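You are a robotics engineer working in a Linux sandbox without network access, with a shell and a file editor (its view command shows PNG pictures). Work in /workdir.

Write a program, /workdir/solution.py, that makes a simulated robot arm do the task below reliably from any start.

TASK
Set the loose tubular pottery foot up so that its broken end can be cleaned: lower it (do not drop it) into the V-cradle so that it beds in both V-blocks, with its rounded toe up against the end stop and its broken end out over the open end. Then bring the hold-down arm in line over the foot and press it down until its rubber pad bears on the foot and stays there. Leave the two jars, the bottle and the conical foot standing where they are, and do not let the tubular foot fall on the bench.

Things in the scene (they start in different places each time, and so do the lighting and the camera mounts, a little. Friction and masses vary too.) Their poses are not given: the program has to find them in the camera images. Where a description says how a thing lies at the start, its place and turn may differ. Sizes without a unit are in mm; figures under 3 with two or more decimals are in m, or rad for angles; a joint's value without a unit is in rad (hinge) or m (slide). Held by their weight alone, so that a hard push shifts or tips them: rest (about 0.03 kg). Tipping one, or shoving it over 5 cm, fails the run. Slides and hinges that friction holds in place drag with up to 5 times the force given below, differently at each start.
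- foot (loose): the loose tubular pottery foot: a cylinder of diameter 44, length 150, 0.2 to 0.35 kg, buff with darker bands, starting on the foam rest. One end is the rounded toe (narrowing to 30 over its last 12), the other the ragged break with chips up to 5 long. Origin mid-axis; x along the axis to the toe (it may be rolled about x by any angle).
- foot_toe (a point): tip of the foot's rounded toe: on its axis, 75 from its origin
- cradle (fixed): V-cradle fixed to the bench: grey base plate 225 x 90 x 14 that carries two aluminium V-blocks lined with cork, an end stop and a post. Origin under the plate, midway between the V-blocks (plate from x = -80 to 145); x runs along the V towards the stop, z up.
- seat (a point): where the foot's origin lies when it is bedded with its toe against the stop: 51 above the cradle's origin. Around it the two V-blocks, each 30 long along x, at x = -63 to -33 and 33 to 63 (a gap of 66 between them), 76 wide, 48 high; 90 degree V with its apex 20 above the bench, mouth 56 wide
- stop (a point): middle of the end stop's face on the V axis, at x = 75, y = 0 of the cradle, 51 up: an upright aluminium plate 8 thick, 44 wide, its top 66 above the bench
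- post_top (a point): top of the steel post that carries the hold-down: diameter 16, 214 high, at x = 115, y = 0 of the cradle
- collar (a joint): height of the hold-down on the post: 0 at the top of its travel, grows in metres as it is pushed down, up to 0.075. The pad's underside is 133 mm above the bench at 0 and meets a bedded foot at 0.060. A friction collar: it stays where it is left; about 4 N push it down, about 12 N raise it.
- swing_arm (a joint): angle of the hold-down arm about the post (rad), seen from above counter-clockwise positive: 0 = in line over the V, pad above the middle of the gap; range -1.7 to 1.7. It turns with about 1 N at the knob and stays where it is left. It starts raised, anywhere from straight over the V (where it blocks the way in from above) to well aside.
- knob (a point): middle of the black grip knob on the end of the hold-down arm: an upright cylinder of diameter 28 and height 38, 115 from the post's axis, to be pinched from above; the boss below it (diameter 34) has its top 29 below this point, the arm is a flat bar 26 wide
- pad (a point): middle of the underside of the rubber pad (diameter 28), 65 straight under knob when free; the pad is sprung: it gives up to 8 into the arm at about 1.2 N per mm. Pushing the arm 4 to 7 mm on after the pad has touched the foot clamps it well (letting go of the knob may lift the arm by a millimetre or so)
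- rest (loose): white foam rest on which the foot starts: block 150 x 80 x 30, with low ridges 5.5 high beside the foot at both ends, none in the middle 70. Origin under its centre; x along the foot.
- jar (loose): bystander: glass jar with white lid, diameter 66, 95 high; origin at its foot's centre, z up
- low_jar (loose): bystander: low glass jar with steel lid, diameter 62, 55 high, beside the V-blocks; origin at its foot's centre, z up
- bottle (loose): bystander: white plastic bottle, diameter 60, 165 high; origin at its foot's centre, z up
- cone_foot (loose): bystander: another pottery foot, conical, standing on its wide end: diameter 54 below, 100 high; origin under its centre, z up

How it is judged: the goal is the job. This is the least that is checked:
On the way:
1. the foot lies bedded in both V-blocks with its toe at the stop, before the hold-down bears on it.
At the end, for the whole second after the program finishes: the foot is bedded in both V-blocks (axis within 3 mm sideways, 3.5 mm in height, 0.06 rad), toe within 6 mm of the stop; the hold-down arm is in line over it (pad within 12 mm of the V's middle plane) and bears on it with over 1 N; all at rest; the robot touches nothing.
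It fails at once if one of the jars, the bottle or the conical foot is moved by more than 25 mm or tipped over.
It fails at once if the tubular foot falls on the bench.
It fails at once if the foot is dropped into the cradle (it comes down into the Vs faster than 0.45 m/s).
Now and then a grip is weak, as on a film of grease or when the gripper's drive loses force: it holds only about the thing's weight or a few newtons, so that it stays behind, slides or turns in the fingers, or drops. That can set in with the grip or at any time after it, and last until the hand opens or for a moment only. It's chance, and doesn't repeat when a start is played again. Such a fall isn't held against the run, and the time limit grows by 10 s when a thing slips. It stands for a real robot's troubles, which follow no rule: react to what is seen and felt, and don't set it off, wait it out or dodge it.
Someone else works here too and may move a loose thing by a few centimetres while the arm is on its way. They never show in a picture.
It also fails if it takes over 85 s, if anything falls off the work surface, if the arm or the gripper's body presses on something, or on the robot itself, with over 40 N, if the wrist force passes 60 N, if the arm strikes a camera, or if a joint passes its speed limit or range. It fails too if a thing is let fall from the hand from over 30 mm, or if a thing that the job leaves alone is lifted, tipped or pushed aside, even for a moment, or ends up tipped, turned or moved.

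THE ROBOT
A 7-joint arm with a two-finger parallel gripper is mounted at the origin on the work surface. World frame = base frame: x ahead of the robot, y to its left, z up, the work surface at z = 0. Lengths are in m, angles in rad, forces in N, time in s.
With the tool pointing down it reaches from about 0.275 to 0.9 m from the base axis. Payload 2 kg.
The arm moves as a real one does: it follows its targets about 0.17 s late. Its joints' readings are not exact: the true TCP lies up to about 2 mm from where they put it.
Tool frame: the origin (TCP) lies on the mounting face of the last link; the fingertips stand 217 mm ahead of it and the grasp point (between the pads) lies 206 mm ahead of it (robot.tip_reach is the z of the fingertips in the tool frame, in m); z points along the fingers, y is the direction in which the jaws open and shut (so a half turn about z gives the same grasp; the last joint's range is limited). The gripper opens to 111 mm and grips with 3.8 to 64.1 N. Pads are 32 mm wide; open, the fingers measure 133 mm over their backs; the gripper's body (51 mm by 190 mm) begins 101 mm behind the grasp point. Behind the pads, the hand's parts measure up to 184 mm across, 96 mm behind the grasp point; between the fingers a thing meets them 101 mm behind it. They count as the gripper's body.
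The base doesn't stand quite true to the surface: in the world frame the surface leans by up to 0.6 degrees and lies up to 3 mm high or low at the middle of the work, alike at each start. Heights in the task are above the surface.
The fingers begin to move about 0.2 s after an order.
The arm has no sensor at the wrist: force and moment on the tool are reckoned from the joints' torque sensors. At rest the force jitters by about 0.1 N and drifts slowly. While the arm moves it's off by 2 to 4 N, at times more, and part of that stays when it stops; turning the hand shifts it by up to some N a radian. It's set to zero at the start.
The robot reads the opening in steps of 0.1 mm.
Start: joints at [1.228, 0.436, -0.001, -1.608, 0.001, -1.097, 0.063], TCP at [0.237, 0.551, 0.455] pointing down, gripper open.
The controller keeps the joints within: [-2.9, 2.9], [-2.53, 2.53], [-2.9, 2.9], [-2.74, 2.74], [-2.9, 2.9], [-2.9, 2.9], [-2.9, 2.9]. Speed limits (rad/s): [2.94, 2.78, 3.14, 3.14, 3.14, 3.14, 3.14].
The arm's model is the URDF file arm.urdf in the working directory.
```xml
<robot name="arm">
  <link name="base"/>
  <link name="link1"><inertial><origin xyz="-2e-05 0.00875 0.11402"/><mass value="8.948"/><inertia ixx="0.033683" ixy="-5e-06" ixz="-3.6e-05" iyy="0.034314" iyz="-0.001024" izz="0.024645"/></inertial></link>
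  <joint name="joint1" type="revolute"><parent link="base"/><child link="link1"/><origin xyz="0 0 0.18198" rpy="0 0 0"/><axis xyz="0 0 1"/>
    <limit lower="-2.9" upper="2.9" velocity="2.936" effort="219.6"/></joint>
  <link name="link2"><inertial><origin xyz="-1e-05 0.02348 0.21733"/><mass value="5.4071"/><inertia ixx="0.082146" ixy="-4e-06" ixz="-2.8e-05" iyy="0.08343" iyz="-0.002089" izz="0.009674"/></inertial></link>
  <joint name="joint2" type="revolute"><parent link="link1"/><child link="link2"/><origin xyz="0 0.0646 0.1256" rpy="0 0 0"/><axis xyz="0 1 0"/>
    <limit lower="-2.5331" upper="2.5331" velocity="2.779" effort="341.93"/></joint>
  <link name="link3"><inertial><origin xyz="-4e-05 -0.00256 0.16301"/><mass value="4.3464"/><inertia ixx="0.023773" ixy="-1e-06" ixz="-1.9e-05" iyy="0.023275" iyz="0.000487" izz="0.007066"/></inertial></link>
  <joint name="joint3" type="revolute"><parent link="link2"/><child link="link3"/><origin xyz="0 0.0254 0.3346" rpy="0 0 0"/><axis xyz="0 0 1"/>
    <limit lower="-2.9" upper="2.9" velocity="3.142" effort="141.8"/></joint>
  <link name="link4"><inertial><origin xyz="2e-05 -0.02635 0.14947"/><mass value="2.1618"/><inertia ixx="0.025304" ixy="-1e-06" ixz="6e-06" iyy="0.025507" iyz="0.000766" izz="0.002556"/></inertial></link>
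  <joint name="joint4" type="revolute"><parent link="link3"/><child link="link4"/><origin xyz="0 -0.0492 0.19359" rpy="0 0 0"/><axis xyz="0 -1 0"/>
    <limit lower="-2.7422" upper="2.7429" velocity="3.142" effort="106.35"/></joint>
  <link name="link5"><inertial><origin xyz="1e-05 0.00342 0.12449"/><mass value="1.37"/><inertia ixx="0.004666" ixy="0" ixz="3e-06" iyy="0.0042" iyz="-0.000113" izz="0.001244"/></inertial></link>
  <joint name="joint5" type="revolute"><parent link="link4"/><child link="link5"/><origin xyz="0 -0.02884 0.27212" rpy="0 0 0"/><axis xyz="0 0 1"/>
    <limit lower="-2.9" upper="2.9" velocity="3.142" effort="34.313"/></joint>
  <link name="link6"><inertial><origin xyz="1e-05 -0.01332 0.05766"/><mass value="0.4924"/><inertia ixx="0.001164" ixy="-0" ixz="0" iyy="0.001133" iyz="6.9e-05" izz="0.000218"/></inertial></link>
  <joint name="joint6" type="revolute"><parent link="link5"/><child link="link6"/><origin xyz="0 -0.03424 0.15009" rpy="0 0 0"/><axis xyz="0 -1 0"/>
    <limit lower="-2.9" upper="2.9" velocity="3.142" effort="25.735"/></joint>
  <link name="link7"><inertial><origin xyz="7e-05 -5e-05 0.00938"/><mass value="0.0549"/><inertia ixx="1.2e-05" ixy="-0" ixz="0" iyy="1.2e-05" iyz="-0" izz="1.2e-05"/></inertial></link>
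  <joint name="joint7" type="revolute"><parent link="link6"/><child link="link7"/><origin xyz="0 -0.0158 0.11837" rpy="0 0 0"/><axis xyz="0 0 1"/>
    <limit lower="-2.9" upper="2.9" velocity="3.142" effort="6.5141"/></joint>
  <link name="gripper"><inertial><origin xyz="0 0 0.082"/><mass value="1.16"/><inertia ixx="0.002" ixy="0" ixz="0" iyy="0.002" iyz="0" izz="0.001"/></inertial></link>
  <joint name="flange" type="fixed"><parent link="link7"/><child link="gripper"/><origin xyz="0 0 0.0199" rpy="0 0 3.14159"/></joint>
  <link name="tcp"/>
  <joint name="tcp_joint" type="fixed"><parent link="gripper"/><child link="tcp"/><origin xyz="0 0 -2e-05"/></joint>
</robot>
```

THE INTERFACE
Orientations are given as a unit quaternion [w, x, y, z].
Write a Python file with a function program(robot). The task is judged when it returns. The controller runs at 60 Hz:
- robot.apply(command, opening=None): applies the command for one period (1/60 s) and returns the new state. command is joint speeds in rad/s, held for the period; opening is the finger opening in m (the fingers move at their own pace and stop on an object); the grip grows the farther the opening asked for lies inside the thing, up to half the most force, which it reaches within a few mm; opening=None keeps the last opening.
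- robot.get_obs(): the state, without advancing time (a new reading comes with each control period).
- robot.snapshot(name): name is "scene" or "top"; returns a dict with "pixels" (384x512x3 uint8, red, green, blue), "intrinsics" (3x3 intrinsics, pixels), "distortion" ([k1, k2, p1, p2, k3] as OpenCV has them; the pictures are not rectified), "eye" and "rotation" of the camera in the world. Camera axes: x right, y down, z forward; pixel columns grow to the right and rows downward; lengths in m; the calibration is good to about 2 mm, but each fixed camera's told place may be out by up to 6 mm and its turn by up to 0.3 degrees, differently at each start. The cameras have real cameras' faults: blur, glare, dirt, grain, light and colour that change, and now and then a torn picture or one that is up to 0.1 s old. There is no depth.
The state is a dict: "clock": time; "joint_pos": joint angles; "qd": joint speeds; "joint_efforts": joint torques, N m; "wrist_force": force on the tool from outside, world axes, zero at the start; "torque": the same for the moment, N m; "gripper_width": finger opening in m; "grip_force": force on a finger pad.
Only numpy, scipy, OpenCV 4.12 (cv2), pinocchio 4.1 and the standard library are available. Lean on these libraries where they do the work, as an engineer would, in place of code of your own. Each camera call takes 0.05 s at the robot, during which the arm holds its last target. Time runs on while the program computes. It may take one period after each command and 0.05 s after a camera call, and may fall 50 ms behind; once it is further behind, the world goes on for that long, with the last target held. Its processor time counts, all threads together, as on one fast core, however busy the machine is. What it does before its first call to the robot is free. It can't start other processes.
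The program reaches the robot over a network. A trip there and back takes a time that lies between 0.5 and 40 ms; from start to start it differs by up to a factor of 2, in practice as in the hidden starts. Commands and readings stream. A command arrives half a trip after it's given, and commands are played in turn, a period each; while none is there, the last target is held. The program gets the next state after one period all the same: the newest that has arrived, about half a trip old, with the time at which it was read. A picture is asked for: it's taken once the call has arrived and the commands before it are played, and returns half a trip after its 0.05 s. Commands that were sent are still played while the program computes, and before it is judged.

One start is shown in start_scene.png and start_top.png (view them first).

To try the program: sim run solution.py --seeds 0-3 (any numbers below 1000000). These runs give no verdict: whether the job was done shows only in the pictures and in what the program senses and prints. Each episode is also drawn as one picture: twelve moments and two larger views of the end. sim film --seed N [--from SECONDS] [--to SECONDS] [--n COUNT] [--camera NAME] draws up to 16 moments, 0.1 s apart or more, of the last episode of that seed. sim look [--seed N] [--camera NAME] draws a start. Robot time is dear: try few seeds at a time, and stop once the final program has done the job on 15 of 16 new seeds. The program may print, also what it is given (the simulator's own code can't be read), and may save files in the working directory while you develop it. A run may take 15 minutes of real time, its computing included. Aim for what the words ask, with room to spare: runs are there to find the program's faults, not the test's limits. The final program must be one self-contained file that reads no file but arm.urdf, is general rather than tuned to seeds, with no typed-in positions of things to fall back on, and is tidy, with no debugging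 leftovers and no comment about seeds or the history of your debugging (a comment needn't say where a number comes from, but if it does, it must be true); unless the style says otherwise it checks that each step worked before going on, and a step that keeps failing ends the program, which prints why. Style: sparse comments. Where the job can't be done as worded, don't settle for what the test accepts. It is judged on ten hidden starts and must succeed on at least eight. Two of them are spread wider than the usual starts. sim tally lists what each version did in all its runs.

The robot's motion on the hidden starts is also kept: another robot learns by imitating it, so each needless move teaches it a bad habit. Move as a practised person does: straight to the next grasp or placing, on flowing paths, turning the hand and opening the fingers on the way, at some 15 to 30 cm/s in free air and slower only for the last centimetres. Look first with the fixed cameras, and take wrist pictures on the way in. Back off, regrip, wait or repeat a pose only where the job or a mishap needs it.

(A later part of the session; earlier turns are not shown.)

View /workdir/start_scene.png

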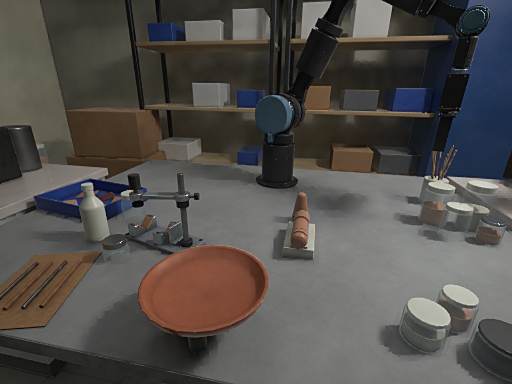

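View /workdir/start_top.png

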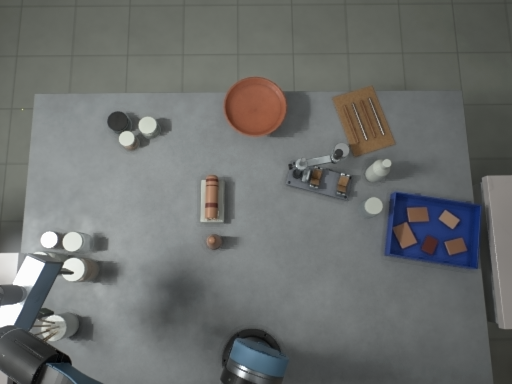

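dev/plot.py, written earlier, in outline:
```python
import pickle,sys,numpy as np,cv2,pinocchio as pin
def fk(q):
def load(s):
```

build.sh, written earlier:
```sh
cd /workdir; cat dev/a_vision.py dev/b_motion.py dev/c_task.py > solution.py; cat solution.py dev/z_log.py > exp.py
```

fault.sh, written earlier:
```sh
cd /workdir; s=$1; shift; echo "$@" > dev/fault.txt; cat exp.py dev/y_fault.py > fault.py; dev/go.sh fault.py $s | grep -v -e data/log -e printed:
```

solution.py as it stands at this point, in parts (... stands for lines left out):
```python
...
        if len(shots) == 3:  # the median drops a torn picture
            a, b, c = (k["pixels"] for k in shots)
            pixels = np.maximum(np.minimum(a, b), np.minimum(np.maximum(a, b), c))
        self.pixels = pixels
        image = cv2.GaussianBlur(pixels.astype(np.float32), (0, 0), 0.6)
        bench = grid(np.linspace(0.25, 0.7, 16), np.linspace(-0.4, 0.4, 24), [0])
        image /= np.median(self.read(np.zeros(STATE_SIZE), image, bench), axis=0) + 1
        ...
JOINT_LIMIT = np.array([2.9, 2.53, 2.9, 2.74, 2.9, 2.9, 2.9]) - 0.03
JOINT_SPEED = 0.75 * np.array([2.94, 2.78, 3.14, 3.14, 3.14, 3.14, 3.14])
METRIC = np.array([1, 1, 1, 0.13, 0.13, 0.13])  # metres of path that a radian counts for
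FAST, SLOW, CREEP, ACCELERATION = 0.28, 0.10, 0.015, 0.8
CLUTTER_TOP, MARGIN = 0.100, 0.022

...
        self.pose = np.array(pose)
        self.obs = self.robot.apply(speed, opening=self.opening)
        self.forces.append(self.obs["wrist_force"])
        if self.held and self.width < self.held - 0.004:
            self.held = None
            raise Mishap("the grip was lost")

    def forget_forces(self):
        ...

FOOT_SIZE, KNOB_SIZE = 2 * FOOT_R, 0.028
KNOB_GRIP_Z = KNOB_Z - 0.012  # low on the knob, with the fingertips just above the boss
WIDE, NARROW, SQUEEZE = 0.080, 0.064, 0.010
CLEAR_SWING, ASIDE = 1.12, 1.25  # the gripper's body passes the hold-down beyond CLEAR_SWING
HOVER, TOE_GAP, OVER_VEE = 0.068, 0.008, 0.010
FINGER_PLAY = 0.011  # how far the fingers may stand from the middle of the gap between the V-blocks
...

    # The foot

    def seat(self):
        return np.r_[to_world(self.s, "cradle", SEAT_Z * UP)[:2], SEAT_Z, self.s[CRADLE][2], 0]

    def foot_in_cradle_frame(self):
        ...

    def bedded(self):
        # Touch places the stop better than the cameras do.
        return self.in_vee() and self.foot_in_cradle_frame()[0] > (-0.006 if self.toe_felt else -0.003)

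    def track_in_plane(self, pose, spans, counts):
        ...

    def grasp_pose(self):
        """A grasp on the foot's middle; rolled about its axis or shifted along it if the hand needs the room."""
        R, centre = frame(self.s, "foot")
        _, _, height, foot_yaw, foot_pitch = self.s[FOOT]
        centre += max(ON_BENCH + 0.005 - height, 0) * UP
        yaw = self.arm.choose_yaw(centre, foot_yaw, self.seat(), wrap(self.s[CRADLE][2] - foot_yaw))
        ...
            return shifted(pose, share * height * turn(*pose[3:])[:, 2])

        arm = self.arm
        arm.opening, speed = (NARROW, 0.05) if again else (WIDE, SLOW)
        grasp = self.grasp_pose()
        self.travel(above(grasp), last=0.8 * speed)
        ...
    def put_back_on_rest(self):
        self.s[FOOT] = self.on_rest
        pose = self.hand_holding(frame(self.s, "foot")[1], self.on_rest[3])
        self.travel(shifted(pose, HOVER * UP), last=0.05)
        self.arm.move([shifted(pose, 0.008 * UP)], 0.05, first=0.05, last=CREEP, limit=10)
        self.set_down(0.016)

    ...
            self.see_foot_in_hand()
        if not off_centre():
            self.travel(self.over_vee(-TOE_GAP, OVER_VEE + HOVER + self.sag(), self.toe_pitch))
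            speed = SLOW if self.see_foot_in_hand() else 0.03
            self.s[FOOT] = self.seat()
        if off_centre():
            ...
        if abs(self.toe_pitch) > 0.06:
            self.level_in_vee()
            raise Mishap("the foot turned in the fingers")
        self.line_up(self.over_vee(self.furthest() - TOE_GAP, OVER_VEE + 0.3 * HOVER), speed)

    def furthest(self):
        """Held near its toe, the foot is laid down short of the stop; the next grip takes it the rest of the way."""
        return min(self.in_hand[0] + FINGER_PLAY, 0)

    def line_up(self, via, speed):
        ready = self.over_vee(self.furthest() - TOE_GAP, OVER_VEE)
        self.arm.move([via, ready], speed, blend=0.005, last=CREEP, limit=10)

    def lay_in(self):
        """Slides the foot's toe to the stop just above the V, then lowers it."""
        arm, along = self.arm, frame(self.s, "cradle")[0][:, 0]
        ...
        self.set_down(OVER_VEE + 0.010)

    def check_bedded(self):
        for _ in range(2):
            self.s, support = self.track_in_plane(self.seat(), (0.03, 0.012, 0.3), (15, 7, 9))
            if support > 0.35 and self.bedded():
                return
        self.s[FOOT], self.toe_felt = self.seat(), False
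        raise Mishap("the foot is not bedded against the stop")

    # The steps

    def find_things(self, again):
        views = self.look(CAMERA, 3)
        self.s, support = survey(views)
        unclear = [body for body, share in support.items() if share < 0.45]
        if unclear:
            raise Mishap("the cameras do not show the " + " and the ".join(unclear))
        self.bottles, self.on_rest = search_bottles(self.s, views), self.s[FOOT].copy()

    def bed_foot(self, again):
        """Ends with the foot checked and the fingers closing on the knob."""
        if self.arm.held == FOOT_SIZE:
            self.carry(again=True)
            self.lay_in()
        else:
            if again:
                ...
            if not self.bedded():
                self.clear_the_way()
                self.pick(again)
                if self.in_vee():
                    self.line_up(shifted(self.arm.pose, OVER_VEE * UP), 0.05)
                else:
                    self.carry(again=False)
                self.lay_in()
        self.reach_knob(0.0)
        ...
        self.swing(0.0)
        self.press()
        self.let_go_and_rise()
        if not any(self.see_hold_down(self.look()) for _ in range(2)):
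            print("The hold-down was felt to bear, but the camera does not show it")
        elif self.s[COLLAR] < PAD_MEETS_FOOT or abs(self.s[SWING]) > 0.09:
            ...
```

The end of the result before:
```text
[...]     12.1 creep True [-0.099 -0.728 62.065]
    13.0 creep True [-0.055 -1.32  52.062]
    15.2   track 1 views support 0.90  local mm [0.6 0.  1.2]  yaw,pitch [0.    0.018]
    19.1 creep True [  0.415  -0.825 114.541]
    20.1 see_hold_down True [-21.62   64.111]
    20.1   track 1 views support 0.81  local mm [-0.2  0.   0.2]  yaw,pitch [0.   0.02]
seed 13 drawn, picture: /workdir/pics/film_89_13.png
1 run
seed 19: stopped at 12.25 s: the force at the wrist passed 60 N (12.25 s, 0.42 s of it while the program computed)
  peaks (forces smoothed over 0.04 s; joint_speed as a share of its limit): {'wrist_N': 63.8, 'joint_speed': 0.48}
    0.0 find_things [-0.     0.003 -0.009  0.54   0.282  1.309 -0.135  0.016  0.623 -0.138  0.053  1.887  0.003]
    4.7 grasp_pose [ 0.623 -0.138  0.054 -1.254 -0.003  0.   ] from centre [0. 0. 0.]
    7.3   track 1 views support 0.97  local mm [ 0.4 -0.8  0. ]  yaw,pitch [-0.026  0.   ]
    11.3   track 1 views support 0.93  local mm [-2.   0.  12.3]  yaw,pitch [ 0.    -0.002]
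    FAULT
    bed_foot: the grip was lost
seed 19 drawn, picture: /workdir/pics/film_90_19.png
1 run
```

```bash
cd /workdir; sim film --seed 19 --from 11.3 --to 12.3 --n 8 | tee /tmp/f; cp $(cut -d' ' -f2 /tmp/f) pics/z.png; python3 - <<'E'
import sys; sys.path.insert(0,'dev')
from plot import *
np.set_printoptions(suppress=True,linewidth=200)
L=load(19); print(np.c_[L['clock'],L['wrist_force'],L['p'][:,2]*1e3,L['pc'][:,2]*1e3,L['gripper_width']*1e3,L['grip_force'],[c[1]*1e3 for c in L['cmd']]][-45:].round(2))
E
```

View /workdir/pics/z.png

```text
picture: /workdir/pics/part_3_19.png
[[ 11.49  -0.47  -0.71  -2.82 130.2  123.69  43.6   32.01  34.  ]
 [ 11.51  -0.37  -0.75  -2.73 129.74 122.52  43.6   32.01  34.  ]
 [ 11.52  -0.44  -0.76  -2.62 129.4  121.11  43.6   32.01  34.  ]
 [ 11.54  -0.52  -0.96  -2.23 129.14 119.53  43.6   32.01  34.  ]
 [ 11.56  -0.52  -1.09  -2.13 128.9  117.89  43.6   32.01  34.  ]
 [ 11.58  -0.63  -1.03  -1.8  128.67 116.25  43.6   32.01  34.  ]
 [ 11.59  -0.66  -1.03  -1.61 128.38 114.6   43.6   32.01  34.  ]
 [ 11.61  -0.61  -0.8   -1.4  128.01 112.96  43.6   32.01  34.  ]
 [ 11.62  -0.51  -0.97  -1.11 127.51 111.32  43.6   32.01  34.  ]
 [ 11.64  -0.3   -1.14  -1.46 126.87 109.68  43.6   32.01  34.  ]
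 [ 11.66   0.1   -1.13  -1.36 126.06 108.04  43.6   32.01  34.  ]
 [ 11.68   0.21  -1.04  -1.39 125.08 106.4   43.6   32.01  34.  ]
 [ 11.69   0.19  -0.88  -1.59 123.95 104.76  43.6   32.01  34.  ]
 [ 11.71   0.12  -1.05  -1.77 122.65 103.12  43.6   32.01  47.  ]
 [ 11.72  -0.04  -1.18  -1.6  121.21 101.47  43.6   32.01  47.  ]
 [ 11.74  -0.01  -0.92  -1.51 119.64  99.83  43.6   32.01  47.  ]
 [ 11.76   0.45  -1.26  -1.72 117.96  98.19  43.6   32.01  47.  ]
 [ 11.78   0.62  -1.32  -1.8  116.2   96.55  43.6   32.01  47.  ]
 [ 11.79   0.62  -1.47  -1.98 114.37  94.91  43.6   32.01  47.  ]
 [ 11.81   0.38  -1.44  -1.84 112.5   93.27  43.6   32.01  47.  ]
 [ 11.82   0.83  -1.72  -1.9  110.59  91.63  43.6   32.01  47.  ]
 [ 11.84   0.74  -1.78  -1.45 108.68  89.99  43.6   32.01  47.  ]
 [ 11.86   0.35  -1.57  -1.29 106.76  88.34  43.6   32.01  47.  ]
 [ 11.88   0.53  -1.72  -1.36 104.87  86.7   43.6   32.01  34.  ]
 [ 11.89   0.45  -1.66  -1.76 102.99  85.06  43.6   32.01  34.  ]
 [ 11.91   0.44  -1.56  -1.82 101.13  83.42  43.6   32.01  34.  ]
 [ 11.92  -0.2   -1.76   0.32  99.33  81.78  44.47   0.    34.  ]
 [ 11.94  -0.    -1.5    0.63  97.59  80.14  45.24   0.    34.  ]
 [ 11.96  -0.11  -1.69   0.65  95.86  78.5   45.78   0.    34.  ]
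 [ 11.98  -0.13  -1.6    0.78  94.19  76.86  46.11   0.    34.  ]
 [ 11.99   0.24  -1.44   1.17  92.53  75.21  46.32   0.    34.  ]
 [ 12.01   0.15  -1.27   0.84  90.89  73.57  46.54   0.    34.  ]
 [ 12.02   0.22  -1.33   1.12  89.28  71.93  46.65   0.    34.  ]
 [ 12.04  -0.08  -1.27   1.23  87.67  70.29  46.76   0.    34.  ]
 [ 12.06  -0.24  -1.29   1.26  86.07  68.65  46.87   0.    34.  ]
 [ 12.08  -0.03  -1.24   0.96  84.46  67.01  46.87   0.    34.  ]
 [ 12.09  -0.22  -1.21   0.72  82.87  65.37  45.78   0.    34.  ]
 [ 12.11  -0.16  -1.18   0.94  81.27  63.77  43.6    0.    34.  ]
 [ 12.12  -0.53  -0.92   1.05  79.67  62.33  40.88   0.    34.  ]
 [ 12.14   0.01  -1.23   0.84  78.06  61.12  38.91   0.    34.  ]
 [ 12.16   0.19  -1.44   0.5   76.46  61.12  37.39   0.    39.91]
 [ 12.18   4.5   -6.63  14.78  75.    61.12  36.41   9.23  64.  ]
 [ 12.19   8.24  -5.24  16.37  73.84  61.12  35.75   8.46  64.  ]
 [ 12.21   8.54  -7.26  12.23  72.6   61.12  35.32   7.38  64.  ]
 [ 12.22  -9.34  -3.23  70.27  71.78  61.12  34.99  30.8   64.  ]]
```

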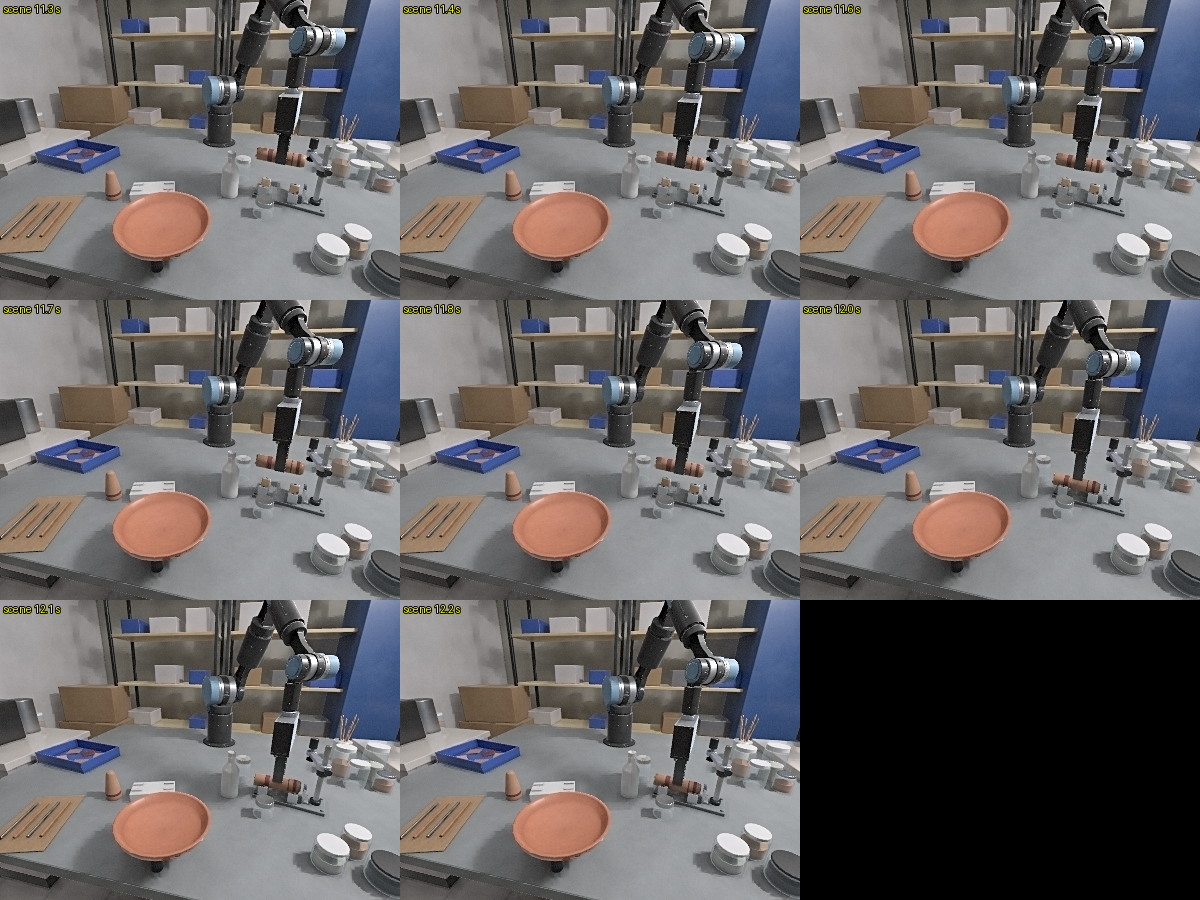

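```bash
cd /workdir; python3 - <<'E'
def rep(a,b):
    global t
    assert t.count(a)==1,(a,t.count(a)); t=t.replace(a,b)
def between(a,b,new):
    global t
    i=t.index(a); j=t.index(b,i) if b else len(t); t=t[:i]+new+t[j:]
t=open('dev/a_vision.py').read()
rep("        self.pixels = pixels\n","")
open('dev/a_vision.py','w').write(t)
t=open('dev/b_motion.py').read()
rep('''self.held - 0.004:
            self.held = None
''','''self.held - 0.002:
            self.held = None
            self.ease(0.01 * UP)
''')
rep("FAST, SLOW, CREEP, ACCELERATION = 0.28, 0.10, 0.015, 0.8","FAST, SLOW, CAREFUL, CREEP, ACCELERATION = 0.28, 0.10, 0.05, 0.015, 0.8")
open('dev/b_motion.py','w').write(t)
t=open('dev/c_task.py').read()
rep("(NARROW, 0.05) if again","(NARROW, CAREFUL) if again")
rep("last=0.05)\n        self.arm.move([shifted(pose, 0.008 * UP)], 0.05, first=0.05,","last=CAREFUL)\n        self.arm.move([shifted(pose, 0.008 * UP)], CAREFUL, first=CAREFUL,")
rep("0.080, 0.064, 0.010\n","0.080, 0.064, 0.006\n")
rep('''        self.line_up(self.over_vee(self.furthest() - TOE_GAP, OVER_VEE + 0.3 * HOVER), speed)
''','''        ready, last = self.before_stop(), min(speed, CAREFUL)
        self.arm.move([shifted(ready, 0.02 * UP)], speed, last=last, limit=10)
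        self.arm.move([ready], last, first=last, last=CREEP, limit=10)
''')
rep("speed = SLOW if self.see_foot_in_hand() else 0.03","speed = 1.3 * SLOW if self.see_foot_in_hand() else 0.03")
between("    def line_up","    def lay_in",'''    def before_stop(self):
        return self.over_vee(self.furthest() - TOE_GAP, OVER_VEE)

''')
rep("                    self.line_up(shifted(self.arm.pose, OVER_VEE * UP), 0.05)\n","                    lift = [shifted(self.arm.pose, OVER_VEE * UP), self.before_stop()]\n                    self.arm.move(lift, CAREFUL, blend=0.003, last=CREEP)\n")
rep("(-0.006 if self.toe_felt else -0.003)","(-0.005 if self.toe_felt else -0.0025)")
rep('''        R, centre = frame(self.s, "foot")
        _, _, height''','''        if self.in_vee():
            self.s[FOOT] = self.seat(self.foot_in_cradle_frame()[0])
        R, centre = frame(self.s, "foot")
        _, _, height''')
rep('''    def seat(self):
        return np.r_[to_world(self.s, "cradle", SEAT_Z * UP)[:2]''','''    def seat(self, x=0.0):
        return np.r_[to_world(self.s, "cradle", [x, 0, SEAT_Z])[:2]''')
between("        if not any(self.see_hold_down",None,'''        for _ in range(2):
            seen = self.see_hold_down(self.look())
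            if seen and self.s[COLLAR] > PAD_MEETS_FOOT and abs(self.s[SWING]) < 0.09:
                return
        if seen:
            raise Mishap("the hold-down does not sit on the foot")
        print("The pad was felt to bear on the foot, but the camera does not show the hold-down")


def program(robot):
    job = Job(robot)
    try:
        for step in (job.find_things, job.bed_foot, job.clamp):
            keep_trying(step)
        job.check_bedded()
    except Mishap as mishap:
        print("Stopped:", mishap)
        return
    gap, off_line = -job.foot_in_cradle_frame()[0], ARM_LEN * job.s[SWING]
    print(f"Clamped. As seen: toe {gap * 1000:.1f} mm from the stop, pad {abs(off_line) * 1000:.1f} mm off line "
          f"and pressed in {(job.s[COLLAR] - PAD_MEETS_FOOT) * 1000:.1f} mm")
''')
open('dev/c_task.py','w').write(t)
E
sh dev/build.sh; sh dev/fault.sh 19 dropv 0.125; sh dev/fault.sh 53 turn 0.018 15 0.04385;  wc -l solution.py; awk 'length>120' solution.py; sed -n '/- motion/,$p' solution.py | head -190
```

```bash
cd /workdir; cat dev/c_task.py
```

```text
seed 19: ran (25.39 s, 0.51 s of it while the program computed)
  peaks (forces smoothed over 0.04 s; joint_speed as a share of its limit): {'wrist_N': 31.36, 'joint_speed': 0.5}
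    0.0 find_things [-0.     0.003 -0.009  0.54   0.282  1.309 -0.135  0.016  0.623 -0.138  0.053  1.887  0.003]
    4.8 grasp_pose [ 0.623 -0.138  0.054 -1.254 -0.003  0.   ] from centre [0. 0. 0.]
    7.4   track 1 views support 0.99  local mm [ 0.4 -0.6  0. ]  yaw,pitch [-0.024  0.   ]
    11.4   track 1 views support 0.92  local mm [-2.3  0.  12. ]  yaw,pitch [0. 0.]
    FAULT
    bed_foot: the grip was lost
    13.1   track 1 views support 0.82  local mm [-8.2  2.9  0. ]  yaw,pitch [-0.009  0.   ]
    13.1 see_hold_down True [-1263.961    16.298]
    13.1 grasp_pose [ 0.538  0.274  0.048 -1.833 -0.     0.   ] from centre [0. 0. 0.]
    13.4   track 1 views support 0.82  local mm [-0.2  3.   0. ]  yaw,pitch [-0.018  0.   ]
    16.3 creep True [ 0.779 -0.161 62.159]
    17.5 creep True [ 0.824 -4.234 49.042]
    19.9   track 1 views support 0.82  local mm [0.1 0.  1.5]  yaw,pitch [0.    0.011]
    23.0 creep True [ -4.543  -1.192 123.821]
    24.0 see_hold_down True [-23.971  62.84 ]
    24.0   track 1 views support 0.75  local mm [-0.2  0.   1. ]  yaw,pitch [0.    0.006]
    Clamped. As seen: toe 0.3 mm from the stop, pad 2.8 mm off line and pressed in 2.8 mm
seed 19 drawn, picture: /workdir/pics/film_91_19.png
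1 run
seed 53: ran (23.89 s, 0.45 s of it while the program computed)
  peaks (forces smoothed over 0.04 s; joint_speed as a share of its limit): {'wrist_N': 19.98, 'joint_speed': 0.53}
    0.0 find_things [-0.     0.005 -0.005  0.584  0.222  1.834 -1.146  0.009  0.661 -0.098  0.053  2.016  0.001]
    0.0 grasp_pose [ 0.661 -0.098  0.054  2.016  0.001  0.   ] from centre [0. 0. 0.]
    3.9   track 1 views support 0.67  local mm [-0.1  0.2  0. ]  yaw,pitch [0.007 0.   ]
    7.8   track 1 views support 0.76  local mm [ -0.4  -0.  -11.1]  yaw,pitch [ 0.   -0.48]
    8.1   track 1 views support 0.79  local mm [ -0.1  -0.  -10.3]  yaw,pitch [ 0.    -0.482]
    10.6 creep True [13.275 -1.803 53.468]
    bed_foot: the foot turned in the fingers
    11.8   track 1 views support 0.83  local mm [-8.1  2.1  0. ]  yaw,pitch [-0.017  0.   ]
    11.8 see_hold_down False [-1145.816     8.855]
    11.8 grasp_pose [0.586 0.214 0.05  1.834 0.    0.   ] from centre [0. 0. 0.]
    12.2   track 1 views support 0.90  local mm [-0.1  2.6  0. ]  yaw,pitch [-0.014  0.   ]
    15.1 creep True [ 1.62  -0.691 62.494]
    16.1 creep True [ 1.533 -2.098 51.269]
    18.3   track 1 views support 0.92  local mm [-0.5  0.   1.8]  yaw,pitch [0.    0.003]
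    21.5 creep True [ -3.421  -0.514 122.565]
    22.5 see_hold_down True [-21.134  63.934]
    22.5   track 1 views support 0.82  local mm [-0.6  0.   1.4]  yaw,pitch [0. 0.]
    Clamped. As seen: toe 0.6 mm from the stop, pad 2.4 mm off line and pressed in 3.9 mm
seed 53 drawn, picture: /workdir/pics/film_92_53.png
1 run
1047 solution.py
    return np.column_stack([np.repeat(spots, len(yaws), 0), np.tile(yaws, len(spots)), np.zeros(len(spots) * len(yaws))])
# ---------------------------------------------------------------- motion
# A hand pose is x, y, z of the grasp point, then yaw, pitch, roll. All angles zero: fingers down, jaws along y.

GRASP_AHEAD = 0.206
POINT_DOWN = np.diag([1.0, -1, -1])
JOINT_LIMIT = np.array([2.9, 2.53, 2.9, 2.74, 2.9, 2.9, 2.9]) - 0.03
JOINT_SPEED = 0.75 * np.array([2.94, 2.78, 3.14, 3.14, 3.14, 3.14, 3.14])
METRIC = np.array([1, 1, 1, 0.13, 0.13, 0.13])  # metres of path that a radian counts for
FAST, SLOW, CAREFUL, CREEP, ACCELERATION = 0.28, 0.10, 0.05, 0.015, 0.8
CLUTTER_TOP, MARGIN = 0.100, 0.022


def shifted(pose, offset):
    return np.r_[pose[:3] + offset, pose[3:]]


def smooth_path(points, blend):
    """The line through the poses, finely sampled, with its corners rounded."""
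    points = np.array(points)
    along = np.r_[0, np.cumsum(np.linalg.norm(np.diff(points, axis=0) * METRIC, axis=1) + 1e-9)]
    at = np.linspace(0, along[-1], int(along[-1] / 0.001) + 3)
    path = np.column_stack([np.interp(at, along, c) for c in points.T])
    pad = len(path) - 1
    path = np.pad(path, ((pad, pad), (0, 0)), "reflect", reflect_type="odd")
    return gaussian_filter1d(path, min(blend / at[1], pad / 4), axis=0)[pad:-pad]


def timed(path, speed, first, last):
    """One pose per control period along the path, slower in its bends."""
    steps = np.diff(path, axis=0) * METRIC
    ds = np.linalg.norm(steps, axis=1) + 1e-9
    bend = np.linalg.norm(np.diff(steps / ds[:, None], axis=0), axis=1) / ds[1:]
    v = np.r_[first, np.minimum(speed, np.sqrt(ACCELERATION / (bend + 1e-6))), last]
    for i in range(len(ds)):
        v[i + 1] = min(v[i + 1], np.sqrt(v[i] ** 2 + 2 * ACCELERATION * ds[i]))
    for i in reversed(range(len(ds))):
        v[i] = min(v[i], np.sqrt(v[i + 1] ** 2 + 2 * ACCELERATION * ds[i]))
    t = np.r_[0, np.cumsum(2 * ds / (v[:-1] + v[1:]))]
    ticks = np.linspace(0, t[-1], int(t[-1] / DT) + 2)[1:]
    return np.column_stack([np.interp(ticks, t, c) for c in path.T])


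def lowest_safe(poses, parts, obstacles):
    """The least grasp height that clears the clutter and the obstacles, upright cylinders (x, y, radius, top).

    Each part that moves with the hand is a half length, a half width and its underside above the grasp point.
    """
    x, y, radius, top = obstacles.T
    dx, dy = x - poses[..., 0:1], y - poses[..., 1:2]
    cos, sin = np.cos(poses[..., 3:4]), np.sin(poses[..., 3:4])
    along, across = np.abs(cos * dx + sin * dy), np.abs(cos * dy - sin * dx)
    heights = []
    for length, width, underside in parts:
        near = np.maximum(along - length, 0) ** 2 + np.maximum(across - width, 0) ** 2 < (radius + MARGIN) ** 2
        heights.append(np.where(near, top, CLUTTER_TOP).max(-1) + MARGIN - underside)
    return np.max(heights, 0)


def route(start, goal, parts, obstacles):
    """Waypoints of a short, low way: bowed round tall things or drawn taut over them."""
    def curves(bows, n):
        t = np.linspace(0, 1, n)[:, None]
        return start + t * (goal - start) + 4 * t * (1 - t) * bows[:, None]

    sideways = np.linalg.norm(goal[:2] - start[:2]) * around(0.36, 0.09)
    bows = grid(sideways, sideways, [0], (goal[3] - start[3]) * around(0.25, 0.25), [0], [0])
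    options = curves(bows, 30)
    length = np.linalg.norm(np.diff(options, axis=1) * METRIC, axis=2).sum(1)
    height = np.maximum(lowest_safe(options, parts, obstacles).max(1), max(start[2], goal[2]))
    reach = np.linalg.norm(options[..., :2], axis=2)
    out_of_reach = np.maximum(np.abs(reach - 0.57) - 0.26, 0).sum(1)
    path = curves(bows[[np.argmin(length + 2 * height + 10 * out_of_reach)]], 120)[0]
    floor = lowest_safe(path, parts, obstacles)
    floor[[0, -1]] = np.maximum(floor[[0, -1]], [start[2], goal[2]])
    taut = []
    for i, z in enumerate(floor):
        while len(taut) > 1 and floor[taut[-1]] <= np.interp(taut[-1], [taut[-2], i], [floor[taut[-2]], z]):
            taut.pop()
        taut.append(i)
    path[:, 2] = np.interp(np.arange(len(path)), taut, floor[taut])
    return [*path, goal]


class Arm:
    def __init__(self, robot):
        self.robot, self.obs = robot, robot.get_obs()
        self.model = pin.buildModelFromUrdf("arm.urdf")
        self.data, self.tcp = self.model.createData(), self.model.getFrameId("tcp")
        self.q = np.array(self.obs["joint_pos"])
        self.pose = np.zeros(6)
        self.pose = self.measured()
        self.opening = self.width
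        self.forces = deque(maxlen=12)
        self.forget_forces()
        self.held = None  # the width of the thing in the fingers

    @property
    def width(self):
        return self.obs["gripper_width"]

    @property
    def force(self):
        return self.forces[-1]

    def hand(self, q):
        pin.framesForwardKinematics(self.model, self.data, q)
        tool = self.data.oMf[self.tcp]
        return tool.rotation @ POINT_DOWN, tool.translation + GRASP_AHEAD * tool.rotation[:, 2]

    def measured(self):
        R, p = self.hand(np.asarray(self.obs["joint_pos"]))
        roll, pitch, yaw = pin.rpy.matrixToRpy(R)
        return np.r_[p, self.pose[3] + wrap(yaw - self.pose[3]), pitch, roll]

    def last_joint(self, point, yaw):
        """Roughly where the last joint stands with the hand at this point and yaw."""
        return self.q[6] + np.arctan2(point[1], point[0]) - np.arctan2(self.pose[1], self.pose[0]) - yaw + self.pose[3]

    def choose_yaw(self, point, yaw, then, turning):
        """The nearest yaw, give or take half turns, that leaves the last joint room to go on and turn."""
        def cost(angle):
            worst = max(abs(self.last_joint(point, angle)), abs(self.last_joint(then, angle + turning)))
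            return abs(angle - self.pose[3]) + 100 * max(worst - 2.65, 0)

        return min(self.pose[3] + wrap(yaw - self.pose[3]) + np.pi * np.arange(-2, 3), key=cost)

    def step(self, pose):
        q, goal = self.q.copy(), turn(*pose[3:])
        for i in range(2):
            R, p = self.hand(q)
            J = pin.computeFrameJacobian(self.model, self.data, q, self.tcp, pin.LOCAL_WORLD_ALIGNED)
            J[:3] += pin.skew(GRASP_AHEAD * R[:, 2]) @ J[3:]
            error = np.r_[pose[:3] - p, pin.log3(goal @ R.T)]
            elbow_up = -0.02 * q * [0, 0, 1, 0, 1, 0, 0] * (i == 0)
            q += elbow_up + J.T @ np.linalg.solve(J @ J.T + 1e-5 * np.eye(6), error - J @ elbow_up)
        speed = (np.clip(q, -JOINT_LIMIT, JOINT_LIMIT) - self.q) / DT
        speed /= max(1, np.max(np.abs(speed) / JOINT_SPEED))
        self.q += speed * DT
        self.pose = np.array(pose)
        self.obs = self.robot.apply(speed, opening=self.opening)
        self.forces.append(self.obs["wrist_force"])
        if self.held and self.width < self.held - 0.002:
            self.held = None
            self.ease(0.01 * UP)
            raise Mishap("the grip was lost")

    def forget_forces(self):
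        self.forces.extend([self.obs["wrist_force"]] * self.forces.maxlen)

    def jolt(self):
        """The force that has just set in; the reading's slow errors cancel."""
        forces = np.array(self.forces)
        return forces[-2:].mean(0) - np.median(forces[:-4], axis=0)

    def wait(self, seconds, until=lambda: False):
        for _ in range(round(seconds / DT)):
            if until():
                return
            self.step(self.pose)

    def ease(self, offset=0.0):
        """Draws the target back to where the hand is, so that it stops pushing."""
        self.step(shifted(self.measured(), offset))

    def move(self, waypoints, speed=FAST, blend=0.025, first=0.0, last=0.0, limit=15.0):
        for pose in timed(smooth_path([self.pose, *waypoints], blend), speed, first, last):
            self.step(pose)
            jolt = self.jolt()
            if np.linalg.norm(jolt) > limit:
                self.ease(0.004 * unit(jolt))
                self.wait(0.3)
                raise Mishap("the hand met something on its way")

    def creep(self, direction, distance, touched):
        """Moves slowly until touched() holds, and tells whether it did."""
        for _ in range(int(distance / (CREEP * DT))):
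            self.step(shifted(self.pose, CREEP * DT * direction))
            if touched():
                return True
        return False

    def close_on(self, opening):
        self.opening = opening
        self.step(self.pose)

    def await_grip(self, size):
        self.wait(0.9, until=lambda: self.obs["grip_force"] > 10)
        self.wait(0.05)
        if abs(self.width - size) > 0.003:
            raise Mishap(f"the fingers closed to {self.width * 1000:.0f} mm, not {size * 1000:.0f}")
```

```text


# ---------------------------------------------------------------- the job

FOOT_SIZE, KNOB_SIZE = 2 * FOOT_R, 0.028
KNOB_GRIP_Z = KNOB_Z - 0.012  # low on the knob, with the fingertips just above the boss
WIDE, NARROW, SQUEEZE = 0.080, 0.064, 0.006
CLEAR_SWING, ASIDE = 1.12, 1.25  # the gripper's body passes the hold-down beyond CLEAR_SWING
HOVER, TOE_GAP, OVER_VEE = 0.068, 0.008, 0.010
FINGER_PLAY = 0.011  # how far the fingers may stand from the middle of the gap between the V-blocks
CLAMP_FORCE = 5.8
LYING_FREEDOM, LYING_STEPS = np.diag([0.06, 0.06, 0, 0.5, 0])[[0, 1, 3]], (19, 19, 9)
ATTEMPTS = 5


def keep_trying(step):
    for attempt in range(ATTEMPTS):
        try:
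            return step(again=attempt > 0)
        except Mishap as mishap:
            print(f"{step.__name__}: {mishap}")
    raise Mishap(f"{step.__name__} failed {ATTEMPTS} times")


class Job:
    def __init__(self, robot):
        self.robot, self.arm = robot, Arm(robot)
        self.s, self.bottles, self.low_bystanders = None, [], []
        self.on_rest = None  # the foot's pose when it last lay on the foam rest
        self.in_hand = np.zeros(3)  # the held foot's origin from the grasp point, in the foot's axes
        self.toe_yaw = self.toe_pitch = 0.0  # the held foot's angles less the hand's
        self.toe_felt = False

    def look(self, names=("scene",), count=1):
        shots = [[self.robot.snapshot(name) for name in names] for _ in range(count)]
        return [View(name, k) for name, k in zip(names, zip(*shots))]

    def cylinder(self, body, x, y, radius, top):
        centre = to_world(self.s, body, [x, y, top])
        return centre[0], centre[1], radius, centre[2]

    def tall_things(self):
        found = [self.cylinder("cradle", POST_X, 0, 0.010, 0.214), self.cylinder("arm", -ARM_LEN, 0, 0.015, 0.217)]
        found += [self.cylinder("arm", x, 0, 0.018, 0.172) for x in np.linspace(-ARM_LEN, 0.035, 6)]
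        return np.array(found + self.bottles)

    def low_things(self):
        found = [self.cylinder("cradle", x, y, 0.015, 0.048) for x, y in grid([-0.048, 0.048], around(0.03, 0.015))]
        found += [self.cylinder("cradle", 0.079, y, 0.008, 0.066) for y in around(0.015, 0.015)]
        rest = place(grid(around(0.055, 0.0275), [-0.02, 0.02], [0]), self.on_rest[None])[0]
        return np.array(found + [(x, y, 0.021, 0.030) for x, y, _ in rest] + self.low_bystanders)

    def sag(self):
        return (0.075 + abs(self.in_hand[0])) * abs(np.sin(self.toe_pitch))

    def parts(self):
        parts = [(0.016, max(self.arm.width, self.arm.opening) / 2 + 0.012, -0.011), (0.026, 0.095, 0.096)]
        if self.arm.held == FOOT_SIZE:  # with room for it to slide and tilt in the fingers
            parts.append((0.078 + abs(self.in_hand[0]), FOOT_R, -FOOT_R - 0.018 - self.sag()))
        return parts

    def travel(self, goal, last=0.0):
        self.arm.move(route(self.arm.pose, goal, self.parts(), self.tall_things()), last=last)

    def let_go_and_rise(self):
        arm = self.arm
        arm.release(max(NARROW, arm.opening))
        rise = lowest_safe(arm.pose, self.parts(), self.tall_things()) - arm.pose[2]
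        if rise > 0.002:
            arm.move([shifted(arm.pose, rise * UP)])
        arm.wait(0.1)

    def step_aside(self):
        """Turns the arm out of the top camera's way; to the other side if it is aside already."""
        pose = self.arm.pose
        now = np.arctan2(pose[1], pose[0])
        bearing = np.copysign(1.0, now if abs(now) < 0.95 else -now)
        self.travel(np.r_[0.5 * np.cos(bearing), 0.5 * np.sin(bearing), 0.26, pose[3] + bearing - now, 0, 0])
        self.arm.wait(0.1)

    # The hold-down

    def knob_arc(self, target, yaw):
        """Hand poses that take the knob to the target angle, jaws across the arm."""
        s, poses = self.s.copy(), []
        for angle in np.linspace(s[SWING], target, 20):
            s[SWING] = angle
            poses.append(np.r_[to_world(s, "arm", [-ARM_LEN, 0, KNOB_GRIP_Z]), yaw + angle - self.s[SWING], 0, 0])
        return poses

    def reach_knob(self, target):
        """Goes to the knob and starts to close the fingers on it."""
        arm, s = self.arm, self.s
        path = self.knob_arc(target, 0.0)
        yaw = arm.choose_yaw(path[0], s[CRADLE][2] + s[SWING], path[-1], target - s[SWING])
        arm.opening = NARROW
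        self.travel(self.knob_arc(target, yaw)[0])
        arm.close_on(KNOB_SIZE - SQUEEZE)

    def swing(self, target):
        arm = self.arm
        arm.await_grip(KNOB_SIZE)
        arm.move(self.knob_arc(target, arm.pose[3])[1:], speed=0.24, blend=0.003, limit=30)
        self.s[SWING] = target
        if arm.width > KNOB_SIZE + 0.004:
            raise Mishap("the knob has forced the fingers apart")

    def clear_the_way(self):
        if abs(self.s[SWING]) < CLEAR_SWING:
            # From near the middle it goes to the side where it does not hide the V from the scene camera.
            target = np.copysign(ASIDE, self.s[SWING] - 0.15 * np.sin(self.s[CRADLE][2]))
            self.reach_knob(target)
            self.swing(target)
            self.arm.release(NARROW)

    def press(self):
        """Pushes the hold-down until the pad's spring adds CLAMP_FORCE to the collar's drag."""
        arm, trace = self.arm, []
        down = -frame(self.s, "cradle")[0][:, 2]
        start, unloaded = arm.pose[2], -arm.force @ down

        def clamped():
            trace.append((arm.measured()[:3] @ down, -arm.force @ down - unloaded))
            depth, force = np.transpose(trace)
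            behind = depth[-1] - depth
            early, midway = force[(behind > 0.005) & (behind < 0.010)], force[np.abs(behind - 0.0025) < 0.001]
            if force[-1] > 30 or len(early) < 4 or len(midway) == 0:
                return force[-1] > 30
            # The spring makes a ramp; fingers that slide down onto the boss make a step.
            drag, halfway, now = np.median(early), np.median(midway), force[-2:].mean()
            return now - drag > CLAMP_FORCE and drag + 1 < halfway < now - 1

        free = max(PAD_MEETS_FOOT - self.s[COLLAR] - 0.006, 0.001)
        arm.move([shifted(arm.pose, free * down)], speed=0.08, last=CREEP, limit=35)
        felt = arm.creep(down, 0.032, clamped)
        arm.ease(0.002 * down)
        self.s[COLLAR] += start - arm.pose[2]
        if not felt:
            raise Mishap("the pad was not felt to bear on the foot")

    def see_hold_down(self, views):
        """Updates its swing and height, and tells whether it was seen."""
        basis, start = SPREAD[[SWING, COLLAR]] * [[0.05], [1]], self.s.copy()
        seen, support = fit(start, views, ["arm"], basis, (4, 3, 2))
        if support["arm"] < 0.6:
            start[SWING], start[COLLAR] = search_arm(start, views)
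            seen, support = fit(start, views, ["arm"], basis, (3, 2))
        if support["arm"] >= 0.6:
            self.s = seen
        return support["arm"] >= 0.6

    # The foot

    def seat(self, x=0.0):
        return np.r_[to_world(self.s, "cradle", [x, 0, SEAT_Z])[:2], SEAT_Z, self.s[CRADLE][2], 0]

    def foot_in_cradle_frame(self):
        return to_body(self.s, "cradle", frame(self.s, "foot")[1])

    def in_vee(self):
        x, y, z = self.foot_in_cradle_frame()
        yaw, pitch = wrap(self.s[FOOT][3] - self.s[CRADLE][2]), self.s[FOOT][4]
        return -0.04 < x < 0.01 and abs(y) < 0.008 and abs(z - SEAT_Z) < 0.006 and max(abs(yaw), abs(pitch)) < 0.07

    def bedded(self):
        # Touch places the stop better than the cameras do.
        return self.in_vee() and self.foot_in_cradle_frame()[0] > (-0.005 if self.toe_felt else -0.0025)

    def track_in_plane(self, pose, spans, counts):
        """Looks for the foot in the upright plane through its axis, where the jaws or the V keep it."""
        ways = np.array([[np.cos(pose[3]), np.sin(pose[3]), 0, 0, 0], [0, 0, 1, 0, 0], [0, 0, 0, 0, 1]])
        return track_foot(with_foot(self.s, pose), self.look(), np.diag(spans) @ ways, counts)

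    def find_foot_again(self):
        views, expected = self.look(), self.s
        self.s, support = track_foot(expected, views, LYING_FREEDOM, LYING_STEPS)
        # One camera is enough only where the foot's height is known.
        if support < 0.65 or not (np.linalg.norm((self.s - expected)[FOOT][:2]) < 0.012 or self.in_vee()):
            self.s = expected
            self.step_aside()
            views = self.watch_foot_settle()
            self.low_bystanders = search_low_bystanders(self.s, views)
        self.see_hold_down(views)

    def watch_foot_settle(self):
        before = np.inf
        for _ in range(8):
            views = self.look(CAMERA)
            seen, support = find_loose_foot(self.s, views)
            if support > 0.4 and np.linalg.norm(seen[FOOT][:2] - before) < 0.003:
                self.s = seen
                return views
            before = seen[FOOT][:2]
        raise Mishap("the foot is not seen at rest anywhere")

    def foot_has_moved(self, must_see):
        """Looks at the lying foot from just above it, and takes up its new pose if it has one."""
        for cameras in (("scene",), CAMERA):
            seen, support = track_foot(self.s, self.look(cameras), LYING_FREEDOM, LYING_STEPS)
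            change = seen[FOOT] - self.s[FOOT]
            if support > 0.35 and np.linalg.norm(change[:2]) < 0.004 and abs(change[3]) < 0.06:
                return False
        if support > 0.35:
            self.s = seen
        elif must_see:
            raise Mishap("the foot is not where it was")
        return support > 0.35

    def grasp_pose(self):
        """A grasp on the foot's middle; rolled about its axis or shifted along it if the hand needs the room."""
        if self.in_vee():
            self.s[FOOT] = self.seat(self.foot_in_cradle_frame()[0])
        R, centre = frame(self.s, "foot")
        _, _, height, foot_yaw, foot_pitch = self.s[FOOT]
        centre += max(ON_BENCH + 0.005 - height, 0) * UP
        yaw = self.arm.choose_yaw(centre, foot_yaw, self.seat(), wrap(self.s[CRADLE][2] - foot_yaw))
        pitch = np.clip(foot_pitch, -0.5, 0.5) * np.cos(yaw - foot_yaw)
        jaw = self.arm.opening / 2
        hand = np.vstack([grid(around(0.016, 0.008), [-jaw - 0.011, -jaw, jaw, jaw + 0.011], [-0.011, 0.03, 0.07]),
                          grid(around(0.026, 0.013), around(0.095, 0.0095), [0.096, 0.13])])
        x, y, radius, top = np.vstack([self.tall_things(), self.low_things()]).T
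        options = grid(around(0.054, 0.006), around(0.2, 0.05))
        best, best_gap = None, -np.inf
        for shift, roll in options[np.argsort(np.abs(options) @ [10, 1], kind="stable")]:
            point = centre + shift * R[:, 0]
            p = (point + hand @ turn(yaw, pitch, roll).T)[:, None]
            gap = np.maximum(np.hypot(p[..., 0] - x, p[..., 1] - y) - radius, p[..., 2] - top).min()
            if gap > best_gap + 0.001:
                best, best_gap = np.r_[point, yaw, pitch, roll], gap
            if best_gap > 0.007:
                break
        if best_gap < -0.004:
            raise Mishap("there is no room for the fingers beside the foot")
        return best

    def pick(self, again):
        def above(pose, share=1.0):
            height = HOVER + max(ON_REST - self.s[FOOT][2], 0)
            return shifted(pose, share * height * turn(*pose[3:])[:, 2])

        arm = self.arm
        arm.opening, speed = (NARROW, CAREFUL) if again else (WIDE, SLOW)
        grasp = self.grasp_pose()
        self.travel(above(grasp), last=0.8 * speed)
        if self.foot_has_moved(must_see=not again):
            if not again:
                self.on_rest = self.s[FOOT].copy()
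            grasp = self.grasp_pose()
            arm.move([above(grasp, 0.9), grasp], speed, blend=0.008, limit=8)
        else:
            arm.move([grasp], speed, first=0.8 * speed, limit=8)
        arm.close_on(FOOT_SIZE - SQUEEZE)
        arm.await_grip(FOOT_SIZE)
        R, origin = frame(self.s, "foot")
        self.toe_yaw, self.toe_pitch, self.toe_felt = self.s[FOOT][3] - grasp[3], 0.0, False
        self.in_hand = (origin - arm.measured()[:3]) @ R * [1, 0, 1]

    def hand_holding(self, origin, foot_yaw, foot_pitch=0.0):
        """The upright hand's pose with the held foot's origin there."""
        yaw = self.arm.pose[3] + wrap(foot_yaw - self.toe_yaw - self.arm.pose[3])
        if abs(self.arm.last_joint(origin, yaw)) > 2.8:
            yaw -= np.copysign(2 * np.pi, yaw - self.arm.pose[3])
        return np.r_[origin - turn(foot_yaw, foot_pitch) @ self.in_hand, yaw, 0, 0]

    def over_vee(self, x, lift, foot_pitch=0.0):
        origin = to_world(self.s, "cradle", [x, 0, SEAT_Z + lift])
        return self.hand_holding(origin, self.s[CRADLE][2], foot_pitch)

    def see_foot_in_hand(self):
        """Takes up any slip or turn in the fingers, and tells whether the foot was seen."""
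        arm = self.arm
        yaw = arm.pose[3] + self.toe_yaw
        for settle in (0.0, 0.25):
            arm.wait(settle)
            hand = arm.measured()[:3]
            origin = hand + turn(yaw, self.toe_pitch) @ self.in_hand
            pose = np.r_[origin - bench_height(self.s, *origin[:2]) * UP, yaw, self.toe_pitch]
            seen, support = self.track_in_plane(pose, (0.04, 0.028, 1.5), (17, 11, 39))
            R, seen_origin = frame(seen, "foot")
            slip, pitch = (seen_origin - origin) @ turn(yaw), seen[FOOT][4]
            # A late picture shows the descending foot too high; a slip never does.
            if support > 0.4 and abs(slip[0]) < 0.007 and slip[2] > -0.009 and abs(pitch - self.toe_pitch) < 0.06:
                return True
        if support > 0.3:
            self.in_hand, self.toe_pitch = (seen_origin - hand) @ R * [1, 0, 1], pitch
        return support > 0.4

    def set_down(self, depth):
        arm = self.arm
        unloaded = arm.force[2]
        arm.creep(-UP, depth, lambda: arm.jolt()[2] > 9 or arm.force[2] - unloaded > 20)
        arm.ease()
        arm.release(NARROW, pace=0.05)

    def put_back_on_rest(self):
        self.s[FOOT] = self.on_rest
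        pose = self.hand_holding(frame(self.s, "foot")[1], self.on_rest[3])
        self.travel(shifted(pose, HOVER * UP), last=CAREFUL)
        self.arm.move([shifted(pose, 0.008 * UP)], CAREFUL, first=CAREFUL, last=CREEP, limit=10)
        self.set_down(0.016)

    def level_in_vee(self):
        """Stands the foot's low end in its V-block and lays the rest down, so that it turns back in the fingers."""
        def hand(pitch):
            low_end = 0.060 if pitch > 0 else 0.042
            x = np.sign(pitch) * max(low_end - 0.070 * np.cos(pitch), 0) - TOE_GAP
            return self.over_vee(x, 0.006 + 0.070 * abs(np.sin(pitch)), pitch)

        path = [hand(pitch) for pitch in np.linspace(self.toe_pitch, 0, 12)]
        self.arm.move([shifted(path[0], 0.015 * UP), *path], 0.04, blend=0.003, last=CREEP, limit=20)
        self.set_down(0.014)

    def carry(self, again):
        """Brings the foot down to just above the V. If it sits badly in the fingers, it is laid down instead."""
        def off_centre():
            return not -0.035 < self.in_hand[0] < FINGER_PLAY and abs(self.toe_pitch) < 0.3

        if again:
            self.see_foot_in_hand()
        if not off_centre():
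            self.travel(self.over_vee(-TOE_GAP, OVER_VEE + HOVER + self.sag(), self.toe_pitch))
            speed = 1.3 * SLOW if self.see_foot_in_hand() else 0.03
            self.s[FOOT] = self.seat()
        if off_centre():
            self.put_back_on_rest()
            raise Mishap("the foot was held too far from its middle")
        if abs(self.toe_pitch) > 0.06:
            self.level_in_vee()
            raise Mishap("the foot turned in the fingers")
        ready, last = self.before_stop(), min(speed, CAREFUL)
        self.arm.move([shifted(ready, 0.02 * UP)], speed, last=last, limit=10)
        self.arm.move([ready], last, first=last, last=CREEP, limit=10)

    def furthest(self):
        """Held near its toe, the foot is laid down short of the stop; the next grip takes it the rest of the way."""
        return min(self.in_hand[0] + FINGER_PLAY, 0)

    def before_stop(self):
        return self.over_vee(self.furthest() - TOE_GAP, OVER_VEE)

    def lay_in(self):
        """Slides the foot's toe to the stop just above the V, then lowers it."""
        arm, along = self.arm, frame(self.s, "cradle")[0][:, 0]
        distance = TOE_GAP + (0.009 if self.furthest() > -0.002 else 0)
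        self.toe_felt = arm.creep(along, distance, lambda: -arm.jolt() @ along > 3)
        arm.step(shifted(arm.pose, ((arm.measured() - arm.pose)[:3] @ along - 0.0005) * along))
        self.set_down(OVER_VEE + 0.010)

    def check_bedded(self):
        for _ in range(2):
            self.s, support = self.track_in_plane(self.seat(), (0.03, 0.012, 0.3), (15, 7, 9))
            if support > 0.35 and self.bedded():
                return
        self.s[FOOT], self.toe_felt = self.seat(), False
        raise Mishap("the foot is not bedded against the stop")

    # The steps

    def find_things(self, again):
        views = self.look(CAMERA, 3)
        self.s, support = survey(views)
        unclear = [body for body, share in support.items() if share < 0.45]
        if unclear:
            raise Mishap("the cameras do not show the " + " and the ".join(unclear))
        self.bottles, self.on_rest = search_bottles(self.s, views), self.s[FOOT].copy()

    def bed_foot(self, again):
        """Ends with the foot checked and the fingers closing on the knob."""
        if self.arm.held == FOOT_SIZE:
            self.carry(again=True)
            self.lay_in()
        else:
            if again:
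                self.let_go_and_rise()
                self.find_foot_again()
            if not self.bedded():
                self.clear_the_way()
                self.pick(again)
                if self.in_vee():
                    lift = [shifted(self.arm.pose, OVER_VEE * UP), self.before_stop()]
                    self.arm.move(lift, CAREFUL, blend=0.003, last=CREEP)
                else:
                    self.carry(again=False)
                self.lay_in()
        self.reach_knob(0.0)
        self.check_bedded()

    def clamp(self, again):
        if again:
            self.let_go_and_rise()
            self.see_hold_down(self.look())
            self.reach_knob(0.0)
        self.swing(0.0)
        self.press()
        self.let_go_and_rise()
        for _ in range(2):
            seen = self.see_hold_down(self.look())
            if seen and self.s[COLLAR] > PAD_MEETS_FOOT and abs(self.s[SWING]) < 0.09:
                return
        if seen:
            raise Mishap("the hold-down does not sit on the foot")
        print("The pad was felt to bear on the foot, but the camera does not show the hold-down")


def program(robot):
    job = Job(robot)
    try:
        for step in (job.find_things, job.bed_foot, job.clamp):
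            keep_trying(step)
        job.check_bedded()
    except Mishap as mishap:
        print("Stopped:", mishap)
        return
    gap, off_line = -job.foot_in_cradle_frame()[0], ARM_LEN * job.s[SWING]
    print(f"Clamped. As seen: toe {gap * 1000:.1f} mm from the stop, pad {abs(off_line) * 1000:.1f} mm off line "
          f"and pressed in {(job.s[COLLAR] - PAD_MEETS_FOOT) * 1000:.1f} mm")
```

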